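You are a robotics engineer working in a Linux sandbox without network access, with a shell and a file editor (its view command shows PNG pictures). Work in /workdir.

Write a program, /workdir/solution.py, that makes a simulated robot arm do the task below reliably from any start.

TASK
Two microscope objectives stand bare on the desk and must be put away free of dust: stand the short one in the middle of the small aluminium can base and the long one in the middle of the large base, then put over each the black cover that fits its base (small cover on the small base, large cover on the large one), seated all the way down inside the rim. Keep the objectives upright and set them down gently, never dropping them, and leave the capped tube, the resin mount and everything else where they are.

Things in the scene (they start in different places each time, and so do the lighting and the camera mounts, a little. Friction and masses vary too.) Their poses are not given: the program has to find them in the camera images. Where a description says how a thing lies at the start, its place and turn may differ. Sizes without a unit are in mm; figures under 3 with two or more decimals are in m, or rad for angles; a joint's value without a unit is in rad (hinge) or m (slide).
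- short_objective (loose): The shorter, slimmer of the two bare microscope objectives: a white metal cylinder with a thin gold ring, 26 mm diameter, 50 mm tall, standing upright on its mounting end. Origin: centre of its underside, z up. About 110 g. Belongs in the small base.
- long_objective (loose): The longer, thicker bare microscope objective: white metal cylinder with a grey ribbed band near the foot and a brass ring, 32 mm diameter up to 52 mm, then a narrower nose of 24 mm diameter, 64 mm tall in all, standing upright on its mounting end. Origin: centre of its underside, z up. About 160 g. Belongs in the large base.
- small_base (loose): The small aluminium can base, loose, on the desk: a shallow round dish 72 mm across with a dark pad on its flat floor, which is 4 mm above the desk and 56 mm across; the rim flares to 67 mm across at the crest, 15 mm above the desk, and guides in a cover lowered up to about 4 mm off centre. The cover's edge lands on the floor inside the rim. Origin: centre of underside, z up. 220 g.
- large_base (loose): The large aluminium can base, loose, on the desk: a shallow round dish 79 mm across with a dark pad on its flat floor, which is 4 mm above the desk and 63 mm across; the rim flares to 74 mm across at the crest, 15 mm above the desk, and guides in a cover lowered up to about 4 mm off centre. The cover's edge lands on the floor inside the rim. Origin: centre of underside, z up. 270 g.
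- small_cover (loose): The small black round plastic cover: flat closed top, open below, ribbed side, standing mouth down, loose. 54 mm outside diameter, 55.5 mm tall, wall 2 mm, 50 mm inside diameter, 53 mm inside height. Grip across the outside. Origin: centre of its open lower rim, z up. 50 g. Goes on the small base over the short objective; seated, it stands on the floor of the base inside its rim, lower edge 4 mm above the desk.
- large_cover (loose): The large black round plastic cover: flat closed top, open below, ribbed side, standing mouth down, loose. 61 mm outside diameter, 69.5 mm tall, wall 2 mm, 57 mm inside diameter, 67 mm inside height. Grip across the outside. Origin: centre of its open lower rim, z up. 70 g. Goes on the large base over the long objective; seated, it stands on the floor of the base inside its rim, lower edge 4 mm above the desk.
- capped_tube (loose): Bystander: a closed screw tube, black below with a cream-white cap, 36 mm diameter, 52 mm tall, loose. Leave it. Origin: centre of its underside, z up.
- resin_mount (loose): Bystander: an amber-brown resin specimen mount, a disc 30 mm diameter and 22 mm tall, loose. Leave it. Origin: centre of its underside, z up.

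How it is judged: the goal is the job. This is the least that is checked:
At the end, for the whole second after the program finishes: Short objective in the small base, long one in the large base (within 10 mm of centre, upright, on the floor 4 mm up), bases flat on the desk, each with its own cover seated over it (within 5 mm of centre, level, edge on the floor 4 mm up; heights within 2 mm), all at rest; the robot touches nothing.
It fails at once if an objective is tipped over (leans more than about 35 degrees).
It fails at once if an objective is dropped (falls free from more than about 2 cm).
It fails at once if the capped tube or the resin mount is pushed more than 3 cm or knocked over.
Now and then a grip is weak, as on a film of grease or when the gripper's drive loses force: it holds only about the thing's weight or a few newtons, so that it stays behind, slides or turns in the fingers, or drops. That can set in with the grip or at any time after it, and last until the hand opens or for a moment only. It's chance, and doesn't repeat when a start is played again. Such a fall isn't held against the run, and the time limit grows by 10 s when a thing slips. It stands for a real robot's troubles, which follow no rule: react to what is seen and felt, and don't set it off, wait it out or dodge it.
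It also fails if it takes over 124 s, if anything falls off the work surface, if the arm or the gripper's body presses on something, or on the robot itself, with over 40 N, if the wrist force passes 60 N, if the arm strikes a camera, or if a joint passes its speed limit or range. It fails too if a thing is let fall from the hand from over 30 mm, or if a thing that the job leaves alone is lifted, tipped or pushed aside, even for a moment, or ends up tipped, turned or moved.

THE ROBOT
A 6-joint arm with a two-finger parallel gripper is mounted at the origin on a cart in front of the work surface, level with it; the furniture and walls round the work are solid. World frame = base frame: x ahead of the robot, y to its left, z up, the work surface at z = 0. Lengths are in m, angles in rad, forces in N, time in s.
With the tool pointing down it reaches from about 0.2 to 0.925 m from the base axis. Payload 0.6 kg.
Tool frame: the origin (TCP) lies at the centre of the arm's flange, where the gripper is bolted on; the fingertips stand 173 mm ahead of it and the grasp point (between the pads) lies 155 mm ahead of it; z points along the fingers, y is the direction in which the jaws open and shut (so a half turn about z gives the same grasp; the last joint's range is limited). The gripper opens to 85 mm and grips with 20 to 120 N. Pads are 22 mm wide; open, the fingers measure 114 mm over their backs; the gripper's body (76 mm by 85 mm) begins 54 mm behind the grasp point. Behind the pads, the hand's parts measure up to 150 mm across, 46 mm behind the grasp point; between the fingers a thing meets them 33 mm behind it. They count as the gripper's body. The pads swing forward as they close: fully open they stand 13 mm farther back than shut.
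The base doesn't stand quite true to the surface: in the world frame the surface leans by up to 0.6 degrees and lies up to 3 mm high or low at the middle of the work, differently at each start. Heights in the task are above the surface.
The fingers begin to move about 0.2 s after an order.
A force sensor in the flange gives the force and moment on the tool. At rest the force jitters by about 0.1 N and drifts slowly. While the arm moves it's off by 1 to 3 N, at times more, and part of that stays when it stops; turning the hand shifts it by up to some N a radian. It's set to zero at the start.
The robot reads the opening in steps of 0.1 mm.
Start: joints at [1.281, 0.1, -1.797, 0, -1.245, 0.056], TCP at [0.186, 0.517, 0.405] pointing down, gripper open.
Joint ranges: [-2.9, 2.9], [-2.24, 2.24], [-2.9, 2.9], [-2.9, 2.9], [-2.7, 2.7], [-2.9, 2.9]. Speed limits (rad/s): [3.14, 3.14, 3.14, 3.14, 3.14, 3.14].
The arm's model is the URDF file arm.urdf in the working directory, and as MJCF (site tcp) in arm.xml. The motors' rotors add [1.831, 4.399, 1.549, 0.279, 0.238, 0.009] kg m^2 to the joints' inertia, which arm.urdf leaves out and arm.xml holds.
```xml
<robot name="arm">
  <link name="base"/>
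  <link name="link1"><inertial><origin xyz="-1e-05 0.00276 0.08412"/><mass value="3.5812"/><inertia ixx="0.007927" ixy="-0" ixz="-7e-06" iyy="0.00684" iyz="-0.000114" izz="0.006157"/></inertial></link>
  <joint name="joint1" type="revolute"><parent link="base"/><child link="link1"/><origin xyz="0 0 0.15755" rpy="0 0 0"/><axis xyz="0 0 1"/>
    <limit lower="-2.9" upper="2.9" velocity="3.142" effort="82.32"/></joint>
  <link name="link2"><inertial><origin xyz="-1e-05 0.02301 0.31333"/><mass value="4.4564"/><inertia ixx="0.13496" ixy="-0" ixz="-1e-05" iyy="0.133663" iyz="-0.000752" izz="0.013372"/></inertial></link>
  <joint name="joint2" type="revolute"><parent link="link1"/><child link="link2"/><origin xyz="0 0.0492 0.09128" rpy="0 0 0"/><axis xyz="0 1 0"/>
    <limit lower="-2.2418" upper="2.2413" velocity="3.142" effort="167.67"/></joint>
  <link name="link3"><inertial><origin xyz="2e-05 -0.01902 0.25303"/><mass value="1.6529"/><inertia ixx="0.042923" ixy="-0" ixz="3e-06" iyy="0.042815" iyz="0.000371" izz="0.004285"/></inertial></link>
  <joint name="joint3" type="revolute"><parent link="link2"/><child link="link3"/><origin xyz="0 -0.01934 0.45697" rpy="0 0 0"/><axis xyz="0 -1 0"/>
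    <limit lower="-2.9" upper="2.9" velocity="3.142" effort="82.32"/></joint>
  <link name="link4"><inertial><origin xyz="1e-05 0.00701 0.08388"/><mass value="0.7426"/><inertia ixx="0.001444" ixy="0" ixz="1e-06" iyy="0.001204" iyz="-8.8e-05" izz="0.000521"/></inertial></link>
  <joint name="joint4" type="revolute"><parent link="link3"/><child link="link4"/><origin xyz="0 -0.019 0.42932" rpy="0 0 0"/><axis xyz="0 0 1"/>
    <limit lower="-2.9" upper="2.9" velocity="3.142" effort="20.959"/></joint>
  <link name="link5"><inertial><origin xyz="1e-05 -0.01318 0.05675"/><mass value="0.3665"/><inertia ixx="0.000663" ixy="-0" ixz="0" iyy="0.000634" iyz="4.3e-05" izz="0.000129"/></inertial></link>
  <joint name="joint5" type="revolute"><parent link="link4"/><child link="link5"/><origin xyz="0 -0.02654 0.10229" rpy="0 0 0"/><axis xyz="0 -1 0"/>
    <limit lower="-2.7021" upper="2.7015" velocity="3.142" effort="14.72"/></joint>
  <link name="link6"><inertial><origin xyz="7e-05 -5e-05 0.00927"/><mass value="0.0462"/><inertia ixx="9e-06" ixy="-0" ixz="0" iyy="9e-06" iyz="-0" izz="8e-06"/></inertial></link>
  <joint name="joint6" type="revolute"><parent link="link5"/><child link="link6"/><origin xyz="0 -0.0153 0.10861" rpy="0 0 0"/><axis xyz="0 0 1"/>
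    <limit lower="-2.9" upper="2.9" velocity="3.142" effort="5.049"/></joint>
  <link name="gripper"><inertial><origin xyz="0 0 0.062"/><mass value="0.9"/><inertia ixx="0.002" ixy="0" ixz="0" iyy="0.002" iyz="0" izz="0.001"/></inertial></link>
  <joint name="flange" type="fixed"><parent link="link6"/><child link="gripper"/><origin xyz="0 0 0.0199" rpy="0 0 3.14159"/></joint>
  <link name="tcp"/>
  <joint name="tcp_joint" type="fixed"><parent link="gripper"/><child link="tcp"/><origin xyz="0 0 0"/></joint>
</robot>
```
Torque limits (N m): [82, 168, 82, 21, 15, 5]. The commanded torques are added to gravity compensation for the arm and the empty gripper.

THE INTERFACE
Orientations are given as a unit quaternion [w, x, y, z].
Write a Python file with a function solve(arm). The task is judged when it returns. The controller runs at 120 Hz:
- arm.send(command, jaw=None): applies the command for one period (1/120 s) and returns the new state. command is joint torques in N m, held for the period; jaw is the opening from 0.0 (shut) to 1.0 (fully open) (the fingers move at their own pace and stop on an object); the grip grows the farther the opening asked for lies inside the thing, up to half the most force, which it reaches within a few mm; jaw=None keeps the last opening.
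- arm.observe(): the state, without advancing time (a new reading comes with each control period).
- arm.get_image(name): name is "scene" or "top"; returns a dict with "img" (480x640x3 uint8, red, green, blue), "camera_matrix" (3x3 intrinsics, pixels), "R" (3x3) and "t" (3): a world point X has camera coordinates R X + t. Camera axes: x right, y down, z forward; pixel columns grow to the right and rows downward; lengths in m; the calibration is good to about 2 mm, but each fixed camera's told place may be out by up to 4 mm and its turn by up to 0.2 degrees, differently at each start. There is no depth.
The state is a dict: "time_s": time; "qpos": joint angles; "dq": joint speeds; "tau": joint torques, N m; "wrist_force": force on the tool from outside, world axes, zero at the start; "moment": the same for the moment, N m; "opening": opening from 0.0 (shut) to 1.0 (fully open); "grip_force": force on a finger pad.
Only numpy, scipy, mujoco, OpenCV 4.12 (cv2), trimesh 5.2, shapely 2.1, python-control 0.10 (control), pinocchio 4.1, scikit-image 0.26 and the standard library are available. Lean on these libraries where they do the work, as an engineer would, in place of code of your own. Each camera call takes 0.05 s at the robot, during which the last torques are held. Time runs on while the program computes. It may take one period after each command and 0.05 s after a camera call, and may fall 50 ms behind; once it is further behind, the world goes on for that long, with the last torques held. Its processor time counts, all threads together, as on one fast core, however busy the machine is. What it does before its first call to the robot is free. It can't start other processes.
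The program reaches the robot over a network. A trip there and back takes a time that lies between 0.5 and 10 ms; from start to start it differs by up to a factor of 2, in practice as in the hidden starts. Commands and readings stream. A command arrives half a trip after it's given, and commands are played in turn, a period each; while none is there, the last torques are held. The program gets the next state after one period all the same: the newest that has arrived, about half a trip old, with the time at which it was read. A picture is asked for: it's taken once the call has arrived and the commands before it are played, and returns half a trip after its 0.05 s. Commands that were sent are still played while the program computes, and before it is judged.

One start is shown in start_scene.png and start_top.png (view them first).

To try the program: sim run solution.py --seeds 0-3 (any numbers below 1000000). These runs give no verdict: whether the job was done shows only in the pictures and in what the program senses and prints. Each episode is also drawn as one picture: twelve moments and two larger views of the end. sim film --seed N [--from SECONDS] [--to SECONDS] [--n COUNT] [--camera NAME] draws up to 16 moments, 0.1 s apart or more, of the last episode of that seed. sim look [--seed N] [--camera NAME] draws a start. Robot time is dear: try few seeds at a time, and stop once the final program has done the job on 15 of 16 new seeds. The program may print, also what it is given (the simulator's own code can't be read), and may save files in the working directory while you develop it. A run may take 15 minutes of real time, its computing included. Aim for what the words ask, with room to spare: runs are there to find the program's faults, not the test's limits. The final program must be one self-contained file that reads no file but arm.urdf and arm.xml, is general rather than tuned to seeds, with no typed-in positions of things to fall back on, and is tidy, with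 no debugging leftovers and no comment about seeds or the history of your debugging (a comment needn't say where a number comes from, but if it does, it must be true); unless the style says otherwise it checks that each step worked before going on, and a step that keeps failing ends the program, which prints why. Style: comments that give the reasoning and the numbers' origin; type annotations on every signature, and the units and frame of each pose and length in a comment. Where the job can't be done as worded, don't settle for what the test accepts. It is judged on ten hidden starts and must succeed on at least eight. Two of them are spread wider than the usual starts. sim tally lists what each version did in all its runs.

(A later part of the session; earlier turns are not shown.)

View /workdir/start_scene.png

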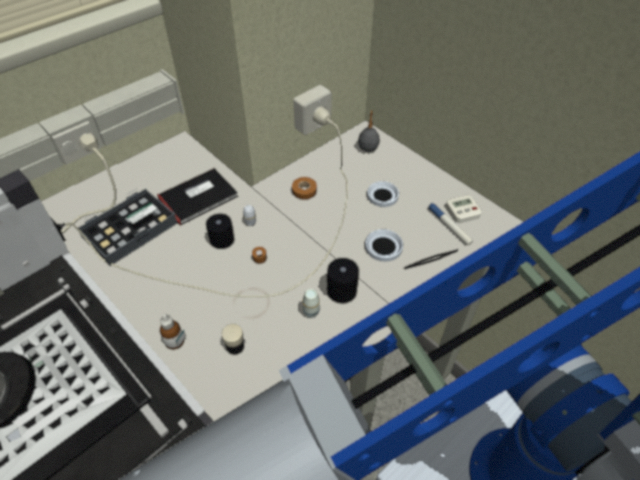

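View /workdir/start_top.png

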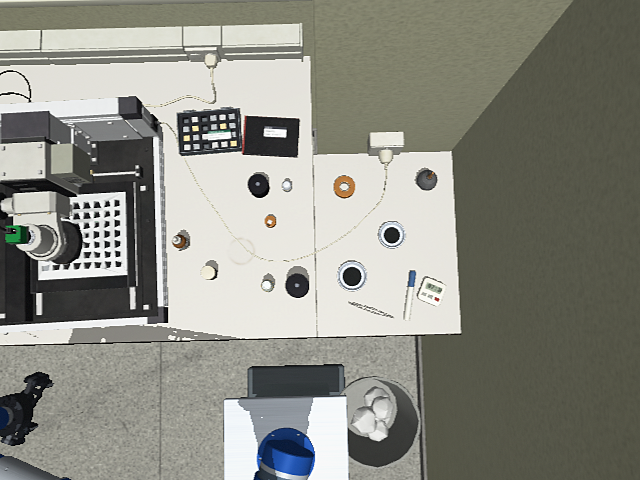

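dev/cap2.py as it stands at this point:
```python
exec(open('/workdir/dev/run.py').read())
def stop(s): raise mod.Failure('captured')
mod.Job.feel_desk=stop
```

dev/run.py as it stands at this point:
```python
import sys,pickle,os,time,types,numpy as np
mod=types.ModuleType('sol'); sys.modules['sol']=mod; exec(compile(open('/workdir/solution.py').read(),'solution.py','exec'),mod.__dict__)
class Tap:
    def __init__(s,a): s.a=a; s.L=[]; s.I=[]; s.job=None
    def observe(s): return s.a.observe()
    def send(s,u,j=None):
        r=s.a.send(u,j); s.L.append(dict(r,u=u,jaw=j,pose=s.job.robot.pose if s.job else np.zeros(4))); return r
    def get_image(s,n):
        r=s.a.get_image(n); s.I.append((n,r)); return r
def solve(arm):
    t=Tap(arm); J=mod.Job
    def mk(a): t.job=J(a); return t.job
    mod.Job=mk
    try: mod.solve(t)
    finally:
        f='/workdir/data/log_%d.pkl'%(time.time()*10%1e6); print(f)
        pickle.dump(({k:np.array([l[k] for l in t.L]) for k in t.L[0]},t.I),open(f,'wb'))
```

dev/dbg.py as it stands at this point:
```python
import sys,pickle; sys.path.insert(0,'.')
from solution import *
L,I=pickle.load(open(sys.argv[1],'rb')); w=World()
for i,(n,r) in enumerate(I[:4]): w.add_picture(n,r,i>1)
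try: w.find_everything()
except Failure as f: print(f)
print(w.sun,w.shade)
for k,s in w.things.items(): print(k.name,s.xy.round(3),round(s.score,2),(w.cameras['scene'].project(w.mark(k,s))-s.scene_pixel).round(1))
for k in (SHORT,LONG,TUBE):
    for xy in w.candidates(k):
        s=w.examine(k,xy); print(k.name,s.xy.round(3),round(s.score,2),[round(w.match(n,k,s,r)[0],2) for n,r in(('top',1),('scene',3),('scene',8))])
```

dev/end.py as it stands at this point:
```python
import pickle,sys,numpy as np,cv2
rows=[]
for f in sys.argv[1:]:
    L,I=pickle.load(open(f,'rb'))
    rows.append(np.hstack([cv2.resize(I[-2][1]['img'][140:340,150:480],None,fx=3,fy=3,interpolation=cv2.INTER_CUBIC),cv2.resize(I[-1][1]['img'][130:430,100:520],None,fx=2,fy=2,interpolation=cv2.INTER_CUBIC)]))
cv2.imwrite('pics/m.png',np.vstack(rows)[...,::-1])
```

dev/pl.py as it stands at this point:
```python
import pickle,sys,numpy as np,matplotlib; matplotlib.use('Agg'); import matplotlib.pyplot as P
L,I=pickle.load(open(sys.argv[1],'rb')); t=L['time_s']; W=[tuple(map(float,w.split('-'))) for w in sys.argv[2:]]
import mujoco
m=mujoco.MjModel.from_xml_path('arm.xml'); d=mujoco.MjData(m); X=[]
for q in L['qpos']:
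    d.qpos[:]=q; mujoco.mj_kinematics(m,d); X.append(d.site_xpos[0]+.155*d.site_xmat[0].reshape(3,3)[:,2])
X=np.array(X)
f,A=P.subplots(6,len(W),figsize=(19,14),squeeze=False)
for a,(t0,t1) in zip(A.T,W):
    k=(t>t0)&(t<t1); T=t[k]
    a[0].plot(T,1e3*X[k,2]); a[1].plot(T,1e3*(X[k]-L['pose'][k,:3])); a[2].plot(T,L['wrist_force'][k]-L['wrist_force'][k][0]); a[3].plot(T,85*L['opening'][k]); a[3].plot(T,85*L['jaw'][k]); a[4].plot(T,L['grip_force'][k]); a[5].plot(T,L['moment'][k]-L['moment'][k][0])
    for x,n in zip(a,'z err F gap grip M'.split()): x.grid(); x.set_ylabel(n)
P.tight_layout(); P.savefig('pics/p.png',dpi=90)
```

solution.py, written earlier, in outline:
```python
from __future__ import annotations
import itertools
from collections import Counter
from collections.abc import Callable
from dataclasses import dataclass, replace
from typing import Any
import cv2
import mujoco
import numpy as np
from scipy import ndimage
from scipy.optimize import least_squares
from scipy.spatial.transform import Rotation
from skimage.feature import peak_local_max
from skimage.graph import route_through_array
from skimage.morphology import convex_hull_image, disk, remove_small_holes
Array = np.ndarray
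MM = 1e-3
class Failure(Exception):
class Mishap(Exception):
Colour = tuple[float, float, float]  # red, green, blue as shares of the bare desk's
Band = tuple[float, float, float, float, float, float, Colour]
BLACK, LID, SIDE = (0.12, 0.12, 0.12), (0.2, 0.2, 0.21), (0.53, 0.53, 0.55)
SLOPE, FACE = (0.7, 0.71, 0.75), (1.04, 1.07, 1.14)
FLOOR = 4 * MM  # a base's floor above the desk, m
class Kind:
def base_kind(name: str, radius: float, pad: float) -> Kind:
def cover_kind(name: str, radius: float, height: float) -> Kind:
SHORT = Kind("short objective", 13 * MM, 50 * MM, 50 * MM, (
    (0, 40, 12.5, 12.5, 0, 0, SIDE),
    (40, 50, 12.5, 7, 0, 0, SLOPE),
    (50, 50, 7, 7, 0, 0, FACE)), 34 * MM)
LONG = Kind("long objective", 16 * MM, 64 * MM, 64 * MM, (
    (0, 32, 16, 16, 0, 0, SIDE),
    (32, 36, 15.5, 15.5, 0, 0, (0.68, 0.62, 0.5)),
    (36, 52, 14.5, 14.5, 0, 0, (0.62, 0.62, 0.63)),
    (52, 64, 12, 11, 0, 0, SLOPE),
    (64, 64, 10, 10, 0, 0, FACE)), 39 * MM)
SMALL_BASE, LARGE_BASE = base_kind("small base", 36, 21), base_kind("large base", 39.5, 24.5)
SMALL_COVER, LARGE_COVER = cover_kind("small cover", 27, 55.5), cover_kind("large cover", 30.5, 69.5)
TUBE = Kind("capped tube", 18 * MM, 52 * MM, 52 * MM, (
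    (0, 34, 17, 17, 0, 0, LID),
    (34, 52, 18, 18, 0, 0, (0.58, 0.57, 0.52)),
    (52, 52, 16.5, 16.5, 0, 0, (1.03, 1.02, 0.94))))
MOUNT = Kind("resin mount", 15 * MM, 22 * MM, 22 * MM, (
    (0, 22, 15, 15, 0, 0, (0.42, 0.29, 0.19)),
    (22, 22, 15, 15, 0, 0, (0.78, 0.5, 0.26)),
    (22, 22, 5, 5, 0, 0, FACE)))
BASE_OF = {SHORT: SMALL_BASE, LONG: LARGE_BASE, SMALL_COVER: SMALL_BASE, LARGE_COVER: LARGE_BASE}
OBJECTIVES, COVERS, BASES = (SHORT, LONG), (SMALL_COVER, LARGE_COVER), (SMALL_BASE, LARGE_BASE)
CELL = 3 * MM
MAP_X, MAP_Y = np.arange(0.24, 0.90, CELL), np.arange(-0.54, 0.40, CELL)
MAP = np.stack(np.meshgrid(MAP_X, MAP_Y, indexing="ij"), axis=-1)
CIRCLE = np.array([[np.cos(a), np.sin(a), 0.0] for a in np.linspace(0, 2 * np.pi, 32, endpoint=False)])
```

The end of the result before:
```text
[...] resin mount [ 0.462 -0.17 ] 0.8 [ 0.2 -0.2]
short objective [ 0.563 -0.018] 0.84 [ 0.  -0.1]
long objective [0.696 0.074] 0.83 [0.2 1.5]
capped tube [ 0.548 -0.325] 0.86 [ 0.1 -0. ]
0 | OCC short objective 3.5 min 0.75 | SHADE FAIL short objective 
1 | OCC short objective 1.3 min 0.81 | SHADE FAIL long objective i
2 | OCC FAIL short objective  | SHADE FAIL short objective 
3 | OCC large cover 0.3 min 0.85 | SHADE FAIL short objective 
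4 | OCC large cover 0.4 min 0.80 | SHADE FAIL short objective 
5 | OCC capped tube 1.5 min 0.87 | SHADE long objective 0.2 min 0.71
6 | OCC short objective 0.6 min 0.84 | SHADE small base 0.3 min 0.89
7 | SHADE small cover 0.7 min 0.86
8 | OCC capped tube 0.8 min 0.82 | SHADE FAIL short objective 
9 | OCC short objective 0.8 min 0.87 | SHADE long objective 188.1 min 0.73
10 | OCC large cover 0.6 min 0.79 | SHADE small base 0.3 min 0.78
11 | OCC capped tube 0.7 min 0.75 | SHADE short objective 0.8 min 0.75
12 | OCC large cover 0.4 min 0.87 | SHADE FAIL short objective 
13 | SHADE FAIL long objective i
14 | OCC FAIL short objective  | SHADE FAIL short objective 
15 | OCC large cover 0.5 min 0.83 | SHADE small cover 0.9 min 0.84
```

```bash
cd /workdir; awk 'length>120' solution.py; sim run solution.py --seeds 200-203; sim run solution.py --seeds 204-207
```

```text
seed 200: ran (91.66 s, 2.74 s of it while the program computed)
  peaks (forces smoothed over 0.04 s; joint_speed as a share of its limit): {'wrist_N': 10.18, 'joint_speed': 0.61}
  printed:
    [ 34.1 s] the top camera was out by [[0.3, -2.5], [0.8, -2.6]] mm
    [ 39.4 s] the grip on the short objective weakened, so it was put down on the way
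    [ 47.2 s] the grip on the short objective weakened, so it was put down on the way
    [ 59.0 s] short objective set down +0.3 mm high
    [ 67.3 s] long objective set down +0.3 mm high
    [ 78.0 s] small cover set down +0.6 mm high
    [ 88.1 s] large cover set down +0.8 mm high
    [ 90.2 s] done; last seen off centre: short objective 0.9 mm, long objective 0.1 mm, small cover 0.4 mm, large cover 0.4 mm
    [ 90.2 s] the capped tube is seen 0.0 mm from its first place
    [ 90.2 s] the resin mount is seen 0.0 mm from its first place
seed 201: ran (77.53 s, 2.83 s of it while the program computed)
  peaks (forces smoothed over 0.04 s; joint_speed as a share of its limit): {'wrist_N': 28.28, 'joint_speed': 0.76}
  printed:
    [ 35.4 s] the top camera was out by [[0.2, 1.5], [0.4, 0.9]] mm
    [ 44.2 s] short objective set down +0.2 mm high
    [ 52.0 s] long objective set down +0.3 mm high
    [ 64.8 s] small cover set down +0.6 mm high
    [ 74.5 s] large cover set down +0.6 mm high
    [ 76.1 s] done; last seen off centre: short objective 0.5 mm, long objective 0.8 mm, small cover 0.4 mm, large cover 0.3 mm
    [ 76.1 s] the capped tube is seen 0.2 mm from its first place
    [ 76.1 s] the resin mount is seen 0.0 mm from its first place
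seed 202: ran (75.82 s, 2.94 s of it while the program computed)
  peaks (forces smoothed over 0.04 s; joint_speed as a share of its limit): {'wrist_N': 9.68, 'joint_speed': 0.62}
  printed:
    [ 34.8 s] the top camera was out by [[1.2, 0.9], [0.4, 1.6]] mm
    [ 43.5 s] short objective set down +0.2 mm high
    [ 52.4 s] long objective set down +0.3 mm high
    [ 63.7 s] small cover set down +0.4 mm high
    [ 72.8 s] large cover set down +0.6 mm high
    [ 74.4 s] done; last seen off centre: short objective 0.7 mm, long objective 1.1 mm, small cover 0.4 mm, large cover 1.3 mm
    [ 74.4 s] the capped tube is seen 0.0 mm from its first place
    [ 74.4 s] the resin mount is seen 0.0 mm from its first place
seed 203: ran (93.67 s, 2.68 s of it while the program computed)
  peaks (forces smoothed over 0.04 s; joint_speed as a share of its limit): {'wrist_N': 8.36, 'joint_speed': 0.61}
  printed:
    [ 39.3 s] the top camera was out by [[2.8, 2.0], [3.2, 1.4]] mm
    [ 48.0 s] short objective set down +0.2 mm high
    [ 57.1 s] long objective set down +0.3 mm high
    [ 73.9 s] small cover set down +0.6 mm high
    [ 85.8 s] large cover set down +0.8 mm high
    [ 92.2 s] done; last seen off centre: short objective 0.2 mm, long objective 1.4 mm, small cover 0.2 mm, large cover 0.2 mm
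    [ 92.2 s] the capped tube is seen 0.2 mm from its first place
    [ 92.2 s] the resin mount is seen 0.1 mm from its first place
seed 200 drawn, picture: /workdir/pics/film_40_200.png
seed 201 drawn, picture: /workdir/pics/film_40_201.png
seed 202 drawn, picture: /workdir/pics/film_40_202.png
seed 203 drawn, picture: /workdir/pics/film_40_203.png
4 run
seed 204: ran (103.72 s, 2.57 s of it while the program computed)
  peaks (forces smoothed over 0.04 s; joint_speed as a share of its limit): {'wrist_N': 14.37, 'joint_speed': 0.62}
  printed:
    [ 39.2 s] the top camera was out by [[1.1, -0.6], [1.8, -0.1]] mm
    [ 45.9 s] the grip on the short objective weakened, so it was put down on the way
    [ 60.6 s] short objective set down +0.3 mm high
    [ 70.1 s] long objective set down +0.4 mm high
    [ 86.8 s] small cover set down +0.5 mm high
    [ 95.9 s] large cover set down +0.6 mm high
    [102.3 s] done; last seen off centre: short objective 0.1 mm, long objective 0.1 mm, small cover 0.9 mm, large cover 1.2 mm
    [102.3 s] the capped tube is seen 0.1 mm from its first place
    [102.3 s] the resin mount is seen 0.0 mm from its first place
seed 205: ran (8.47 s, 2.48 s of it while the program computed)
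  peaks (forces smoothed over 0.04 s; joint_speed as a share of its limit): {'wrist_N': 1.89, 'joint_speed': 0.51}
  printed:
    [  4.6 s] stopped: the long objective isn't to be seen standing upright on the desk
seed 206: ran (75.05 s, 2.67 s of it while the program computed)
  peaks (forces smoothed over 0.04 s; joint_speed as a share of its limit): {'wrist_N': 11.01, 'joint_speed': 0.62}
  printed:
    [ 34.7 s] the top camera was out by [[-3.3, -0.7], [-3.2, -0.4]] mm
    [ 42.7 s] short objective set down +0.4 mm high
    [ 50.7 s] long objective set down +0.4 mm high
    [ 62.6 s] small cover set down +0.5 mm high
    [ 71.6 s] large cover set down +0.7 mm high
    [ 73.6 s] done; last seen off centre: short objective 0.9 mm, long objective 0.5 mm, small cover 0.1 mm, large cover 0.8 mm
    [ 73.6 s] the capped tube is seen 0.0 mm from its first place
    [ 73.6 s] the resin mount is seen 0.1 mm from its first place
seed 207: ran (71.8 s, 2.62 s of it while the program computed)
  peaks (forces smoothed over 0.04 s; joint_speed as a share of its limit): {'wrist_N': 8.88, 'joint_speed': 0.61}
  printed:
    [ 32.6 s] the top camera was out by [[-2.0, -3.7], [-1.0, -4.2]] mm
    [ 40.3 s] short objective set down +0.1 mm high
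    [ 48.7 s] long objective set down +0.2 mm high
    [ 59.9 s] small cover set down +0.3 mm high
    [ 68.7 s] large cover set down +0.4 mm high
    [ 70.4 s] done; last seen off centre: short objective 0.3 mm, long objective 0.3 mm, small cover 0.1 mm, large cover 0.3 mm
    [ 70.4 s] the capped tube is seen 0.1 mm from its first place
    [ 70.4 s] the resin mount is seen 0.0 mm from its first place
seed 204 drawn, picture: /workdir/pics/film_44_204.png
seed 205 drawn, picture: /workdir/pics/film_44_205.png
seed 206 drawn, picture: /workdir/pics/film_44_206.png
seed 207 drawn, picture: /workdir/pics/film_44_207.png
4 run
```

```bash
cd /workdir; sim run dev/cap2.py --seeds 205 | grep log_ > a.txt & sim run dev/run.py --seeds 201 | tee b.txt | head -3; wait; A=$(cat a.txt); B=$(grep log_ b.txt); rm a.txt b.txt; echo $A $B; python dev/dbg.py $A; python dev/end.py $A; python dev/pl.py $B 0-78
```

View /workdir/pics/m.png

View /workdir/pics/p.png

```text
seed 201: ran (77.52 s, 2.81 s of it while the program computed)
  peaks (forces smoothed over 0.04 s; joint_speed as a share of its limit): {'wrist_N': 27.99, 'joint_speed': 0.74}
  printed:
/workdir/data/log_158412.pkl /workdir/data/log_158959.pkl
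the long objective isn't to be seen standing upright on the desk
[ 1.08 -0.2 ] {'top': 0.6916203498840332, 'scene': 0.6697895526885986}
small cover [ 0.582 -0.298] 0.92 [ 0.2 -0.3]
large cover [ 0.582 -0.035] 0.92 [0.1 0.6]
small base [0.651 0.038] 0.79 [ 0.  -0.2]
large base [ 0.537 -0.393] 0.85 [-0.3 -0. ]
resin mount [0.418 0.04 ] 0.89 [-0.3  0. ]
short objective [0.58 0.2 ] 0.76 [-0.3 -2. ]
short objective [0.58 0.2 ] 0.76 [0.84, 0.67, 0.67]
short objective [0.564 0.27 ] 0.37 [0.58, 0.17, 0.62]
short objective [0.617 0.201] 0.36 [0.46, 0.26, 0.35]
short objective [0.631 0.256] 0.42 [0.54, 0.3, 0.33]
short objective [0.621 0.124] 0.34 [0.49, 0.18, 0.49]
short objective [0.565 0.135] 0.12 [0.23, 0.01, 0.04]
long objective [0.651 0.123] 0.68 [0.74, 0.61, 0.61]
long objective [ 0.457 -0.275] 0.56 [0.52, 0.61, 0.67]
long objective [ 0.519 -0.414] 0.66 [0.7, 0.61, 0.63]
long objective [0.41  0.377] 0.54 [0.54, 0.55, 0.56]
long objective [ 0.573 -0.333] 0.33 [0.22, 0.42, 0.56]
long objective [0.559 0.268] 0.51 [0.65, 0.37, 0.57]
capped tube [ 0.426 -0.071] 0.83 [0.74, 0.93, 0.93]
capped tube [ 0.614 -0.337] 0.61 [0.48, 0.73, 0.81]
capped tube [0.639 0.259] 0.58 [0.58, 0.58, 0.58]
capped tube [0.625 0.205] 0.59 [0.67, 0.52, 0.56]
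capped tube [0.848 0.367] 0.58 [0.43, 0.72, 0.73]
capped tube [ 0.444 -0.351] 0.52 [0.36, 0.68, 0.69]
```

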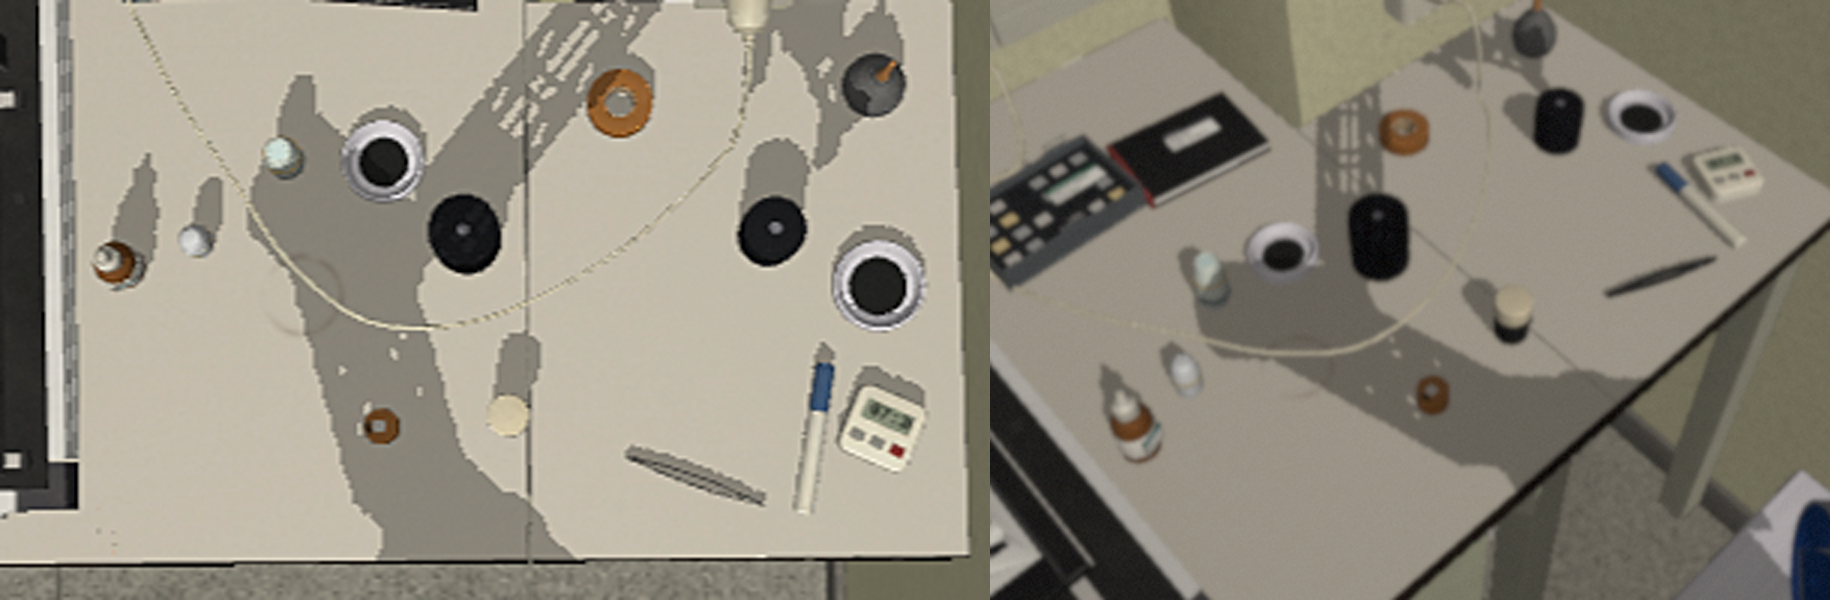

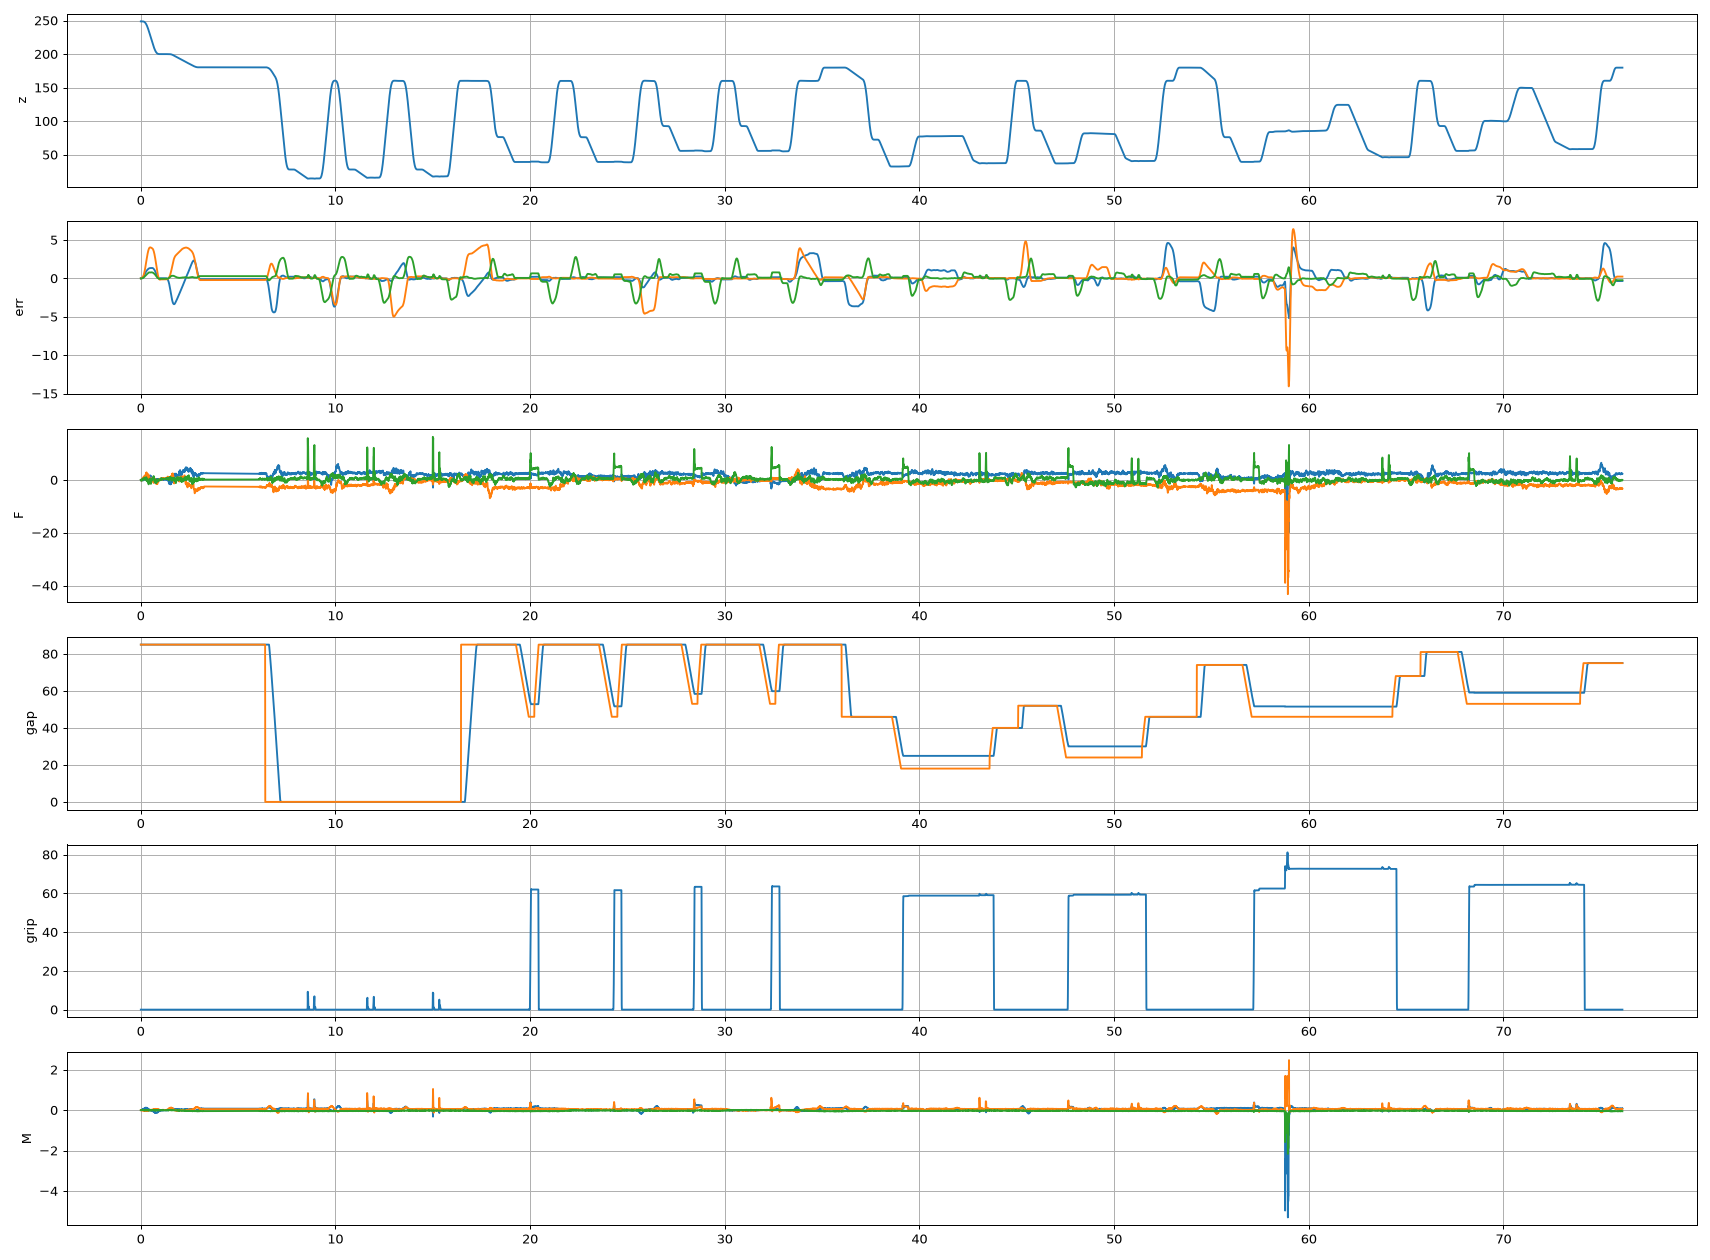

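```bash
cd /workdir; sim film --seed 201 --from 58.3 --to 59.4 --n 8 | cut -d' ' -f2 | xargs -I{} cp {} pics/p.png; cat > dev/d3.py <<'E'
import sys,pickle; sys.path.insert(0,'.')
from solution import *
L,I=pickle.load(open('data/log_158959.pkl','rb')); w=World()
for i,(n,r) in enumerate(I[:4]): w.add_picture(n,r,i>1)
w.find_everything(); t=L['time_s']; k=(t>58.7)&(t<59.1); print(L['pose'][k][::6].round(3))
a=np.clip(w.flatten('top',w.pictures['top'],0)[...,0]*200,0,255).astype('u1'); a=cv2.cvtColor(a,cv2.COLOR_GRAY2BGR)
h=w.heights(); c=cv2.applyColorMap((h/.13*255).astype('u1'),cv2.COLORMAP_JET); a[h>0]=c[h>0]
for p in L['pose'][(t>57.5)&(t<62)]: a[tuple(np.rint((p[:2]-MAP[0,0])/CELL).astype(int))]=(255,0,255)
a=cv2.resize(a[::-1,::-1],None,fx=3,fy=3,interpolation=0)
b=cv2.resize(I[2][1]['img'][100:210,330:440,::-1],(660,660),interpolation=2); c=cv2.resize(I[3][1]['img'][60:220,250:410,::-1],(660,660),interpolation=2)
cv2.imwrite('pics/m.png',np.hstack([a[:660],b,c]))
E
python dev/d3.py
```

View /workdir/pics/m.png

View /workdir/pics/p.png

```text
[[ 0.636 -0.303  0.085 -1.433]
 [ 0.64  -0.295  0.085 -1.402]
 [ 0.641 -0.287  0.085 -1.369]
 [ 0.642 -0.278  0.085 -1.334]
 [ 0.642 -0.269  0.085 -1.298]
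 [ 0.642 -0.26   0.085 -1.262]
 [ 0.641 -0.252  0.085 -1.228]
 [ 0.638 -0.244  0.085 -1.196]]
```

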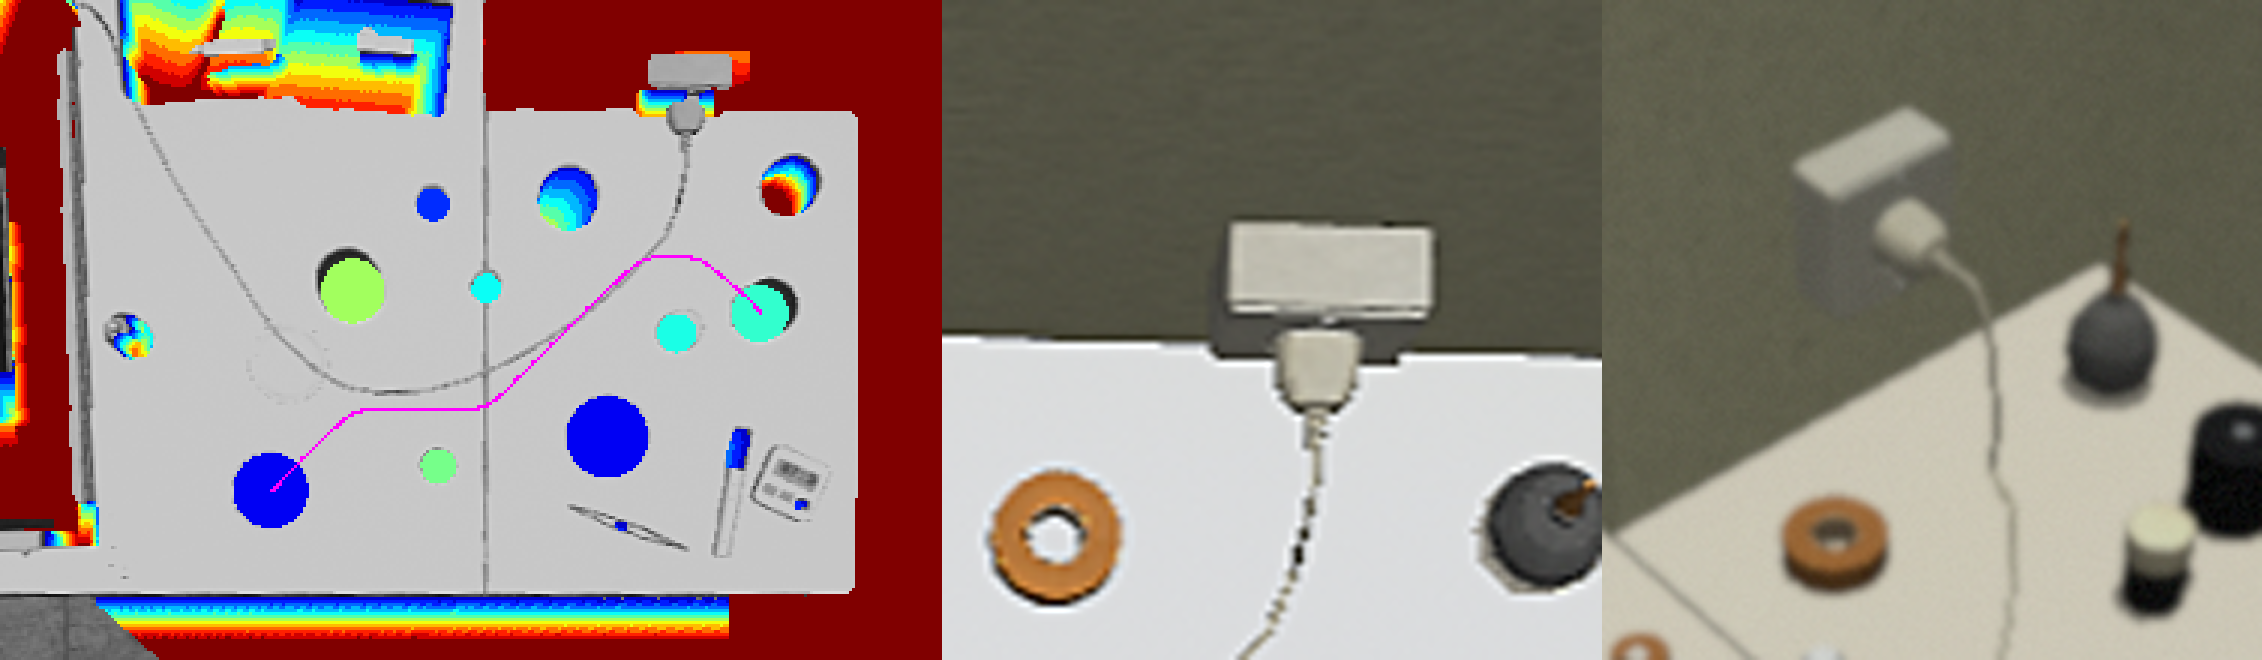

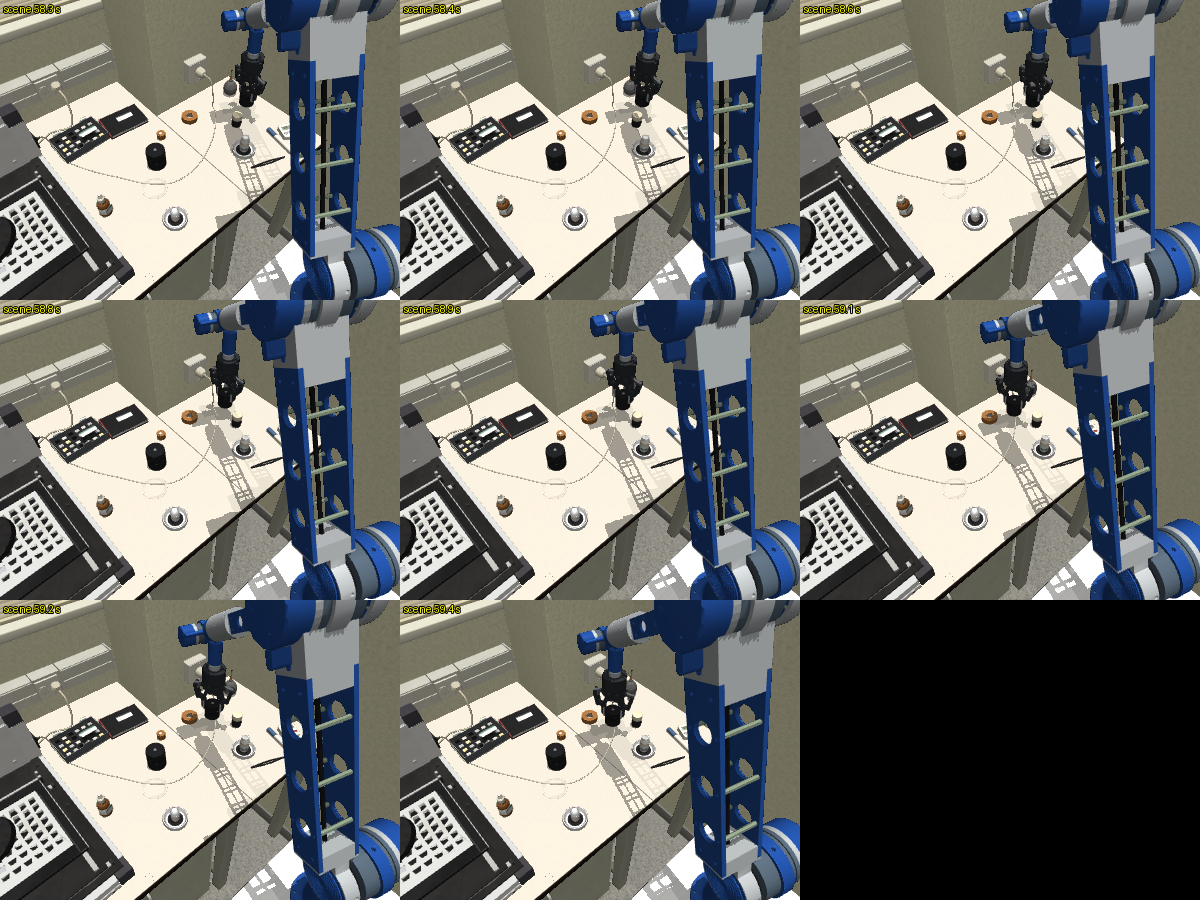

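```bash
cd /workdir; cat > dev/worlds.py <<'E'
import sys,pickle,glob; sys.path.insert(0,'.')
from solution import *
import solution
from multiprocessing import Pool
def load(f):
    w=World(); d=pickle.load(open(f,'rb'))
    if 'cap' in f:
        for n in('top','scene'): w.add_picture(n,d[n][0],False)
    else:
        k={'153184':4,'158412':6,'155280':6,'158959':4}[f[-10:-4]]
        for i,(n,r) in enumerate(d[1][:k]): w.add_picture(n,r,i>1)
    return w
F=sorted(glob.glob('data/cap*.pkl'))+['data/log_%s.pkl'%k for k in('153184','155280','158412','158959')]
def one(f):
    solution.GOOD_MATCH=.5; w=load(f); w.find_everything(); return w
if __name__=='__main__': pickle.dump(Pool(4).map(one,F),open('data/W.pkl','wb'))
E
cat > dev/d4.py <<'E'
import sys,pickle; sys.path.insert(0,'.')
from solution import *
Ws=pickle.load(open('data/W.pkl','rb')); o=[]
w=Ws[-1]
def tri(a,b):
    P=[c.K@np.c_[c.R,c.t] for c in(w.cameras['top'],w.cameras['scene'])]; X=cv2.triangulatePoints(*P,np.array(a,float),np.array(b,float))[:,0]; return (X[:3]/X[3]).round(3)
T=lambda x,y:(330+(x-942)/6-.5,100+y/6-.5); S=lambda x,y:(250+(x-1602)/4.125-.5,60+y/4.125-.5)
print('plug tip',tri(T(1315,412),S(1940,255)),'socket corner',tri(T(1230,312),S(1838,195)),'blower',tri(T(1600,485),S(2122,222)))
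for w in Ws:
    r={}
    for n,p in w.pictures.items():
        r[n]=np.linalg.norm(p-cv2.medianBlur(p,5) if n=='top' else cv2.GaussianBlur(p,(0,0),.8)-ndimage.median_filter(p,(9,9,1)),axis=-1).astype('f')
    a=w.flatten('top',r['top'],0)/.25; b=w.flatten('scene',r['scene'],0)/.08
    o.append(cv2.resize(np.clip(np.dstack([0*a,b,a]),0,1)[::-1,::-1][10:150,90:]*255,None,fx=2,fy=2))
cv2.imwrite('pics/m.png',np.vstack([np.hstack(o[i*4:i*4+4]) for i in range(5)]))
E
export OMP_NUM_THREADS=1 OPENBLAS_NUM_THREADS=1; python dev/worlds.py; python dev/d4.py
```

View /workdir/pics/m.png

```text
plug tip [ 0.73  -0.268  0.135] socket corner [ 0.761 -0.227  0.174] blower [ 0.711 -0.391  0.108]
[ WARN:0@20.246] global loadsave.cpp:1063 imwrite_ Unsupported depth image for selected encoder is fallbacked to CV_8U.
```

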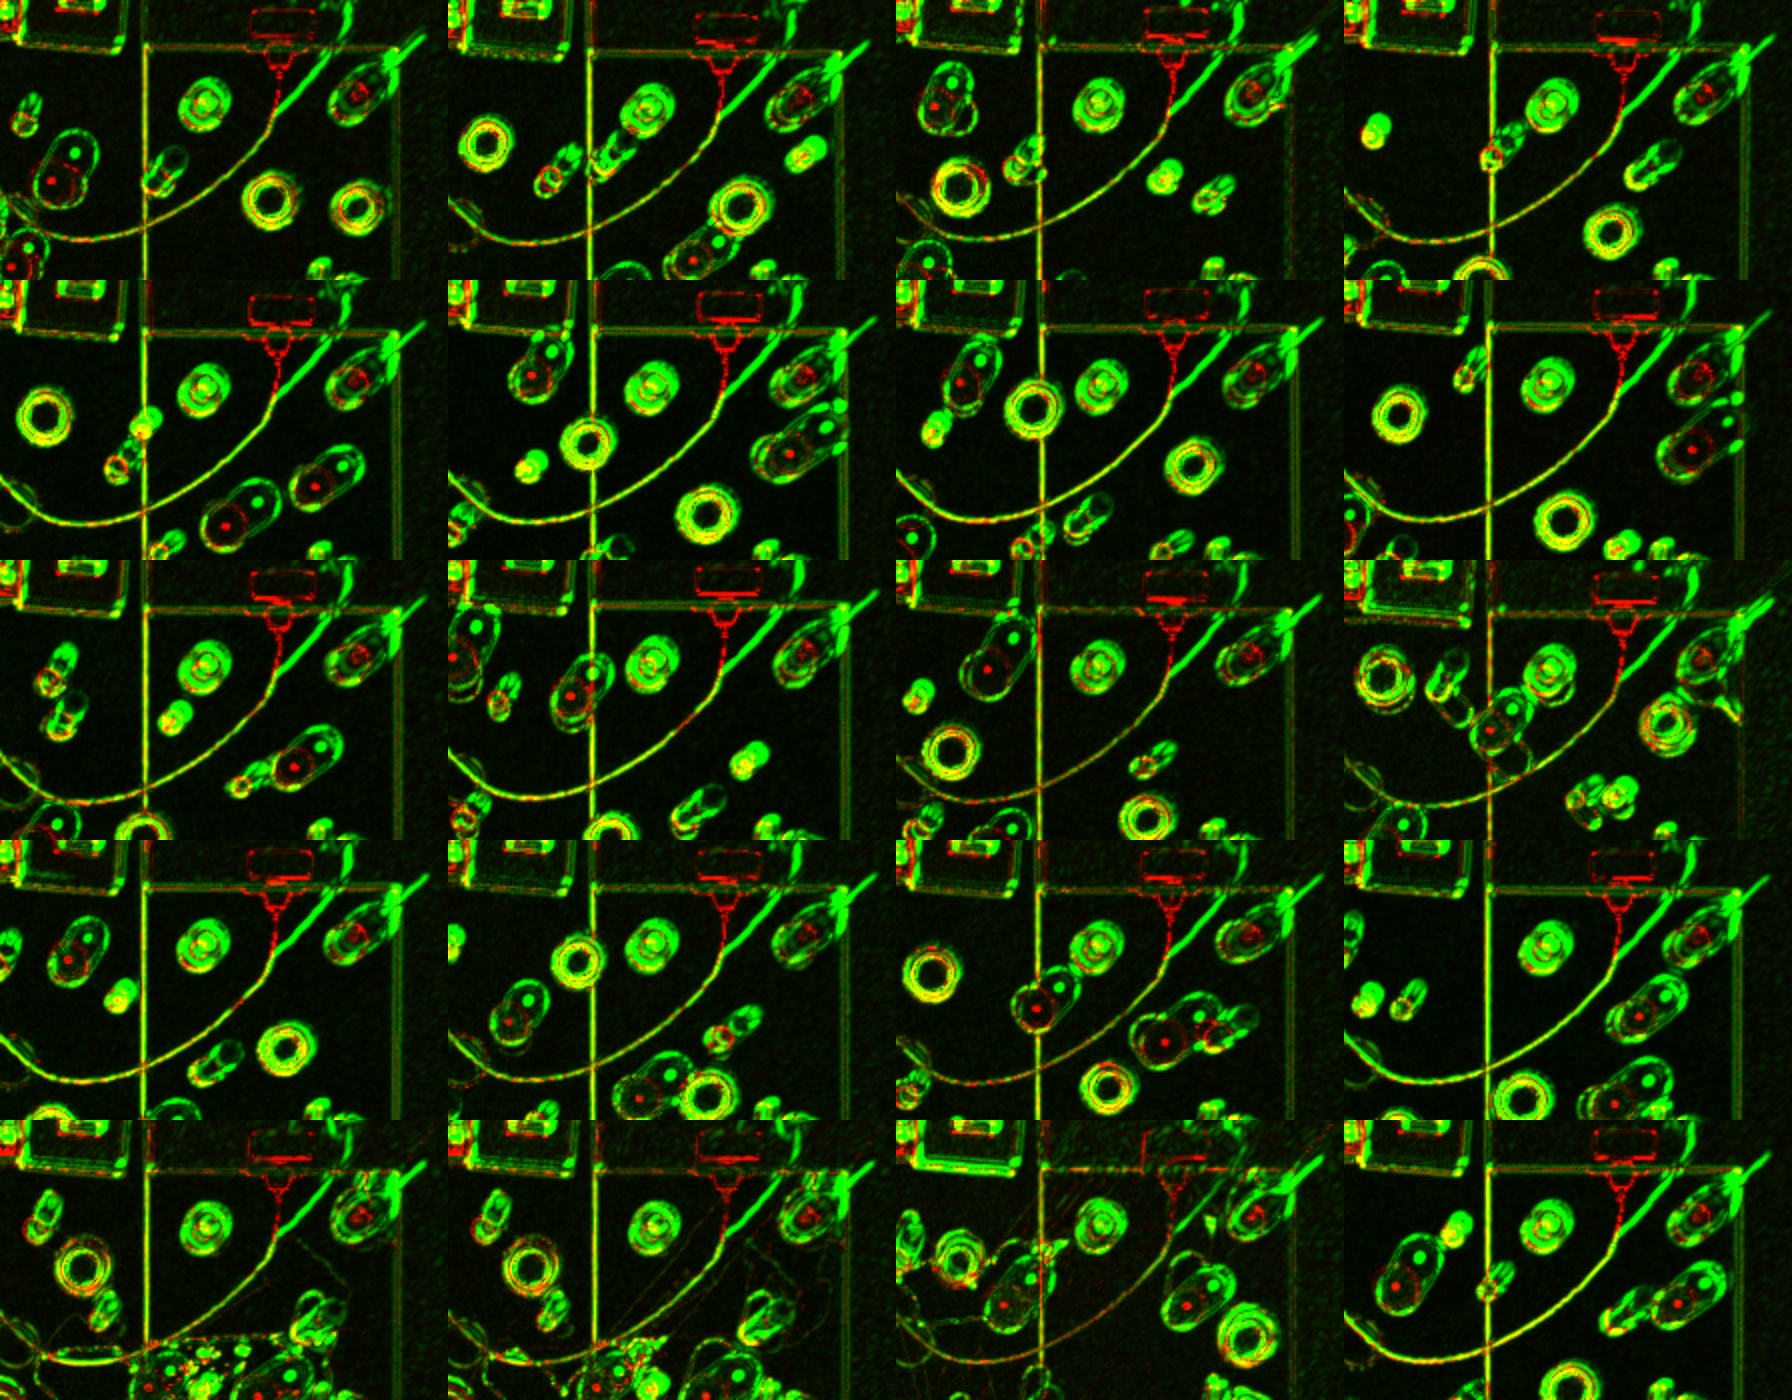

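```bash
cd /workdir; cat > dev/d5.py <<'E'
import sys,pickle; sys.path.insert(0,'.')
from solution import *
Ws=pickle.load(open('data/W.pkl','rb')); inv=np.linalg.inv(OPPONENT); rows=[]
for i in (18,17,11,2,14,3):
    w=Ws[i]; r=[]; print(i,w.sun,w.shade)
    for K in (SHORT,LONG):
        s=w.things[K]; print('   ',[round(w.match(n,K,s,3)[0],2) for n in('top','scene')])
        for n,h in(('top',13),('scene',22)):
            c=np.rint(w.cameras[n].project(w.point(s.xy,K.height/2)))
            d,_=w.draw(n,{K:s},c-h,2*h+1); p=cv2.getRectSubPix(w.pictures[n],(2*h+1,)*2,tuple(c))
            if n=='scene': d=cv2.GaussianBlur(d,(0,0),1.2)
            r+=[cv2.resize(np.clip(x@inv.T*170,0,255).astype('u1')[...,::-1],(220,220),interpolation=2) for x in(p,d)]
    rows.append(np.hstack(r))
cv2.imwrite('pics/m.png',np.vstack(rows))
E
python dev/d5.py
```

View /workdir/pics/m.png

```text
18 [ 1.08 -0.2 ] {'top': 0.6911293268203735, 'scene': 0.6695700287818909}
    [0.84, 0.67]
    [0.74, 0.61]
17 [ 0.8  -0.28] {'top': 0.6654461622238159, 'scene': 0.6602686643600464}
    [0.84, 0.87]
    [0.84, 0.85]
11 [-0.68 -0.6 ] {'top': 0.6393739581108093, 'scene': 0.6027313470840454}
    [0.87, 0.9]
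    [0.8, 0.86]
2 [-0.04 -0.52] {'top': 0.5390139222145081, 'scene': 0.5083999633789062}
    [0.88, 0.87]
    [0.9, 0.9]
14 [0.24 0.16] {'top': 0.5195461511611938, 'scene': 0.601489245891571}
    [0.89, 0.87]
    [0.87, 0.9]
3 [ 0.   -0.08] {'top': 1.0, 'scene': 1.0}
    [0.86, 0.93]
    [0.78, 0.91]
```

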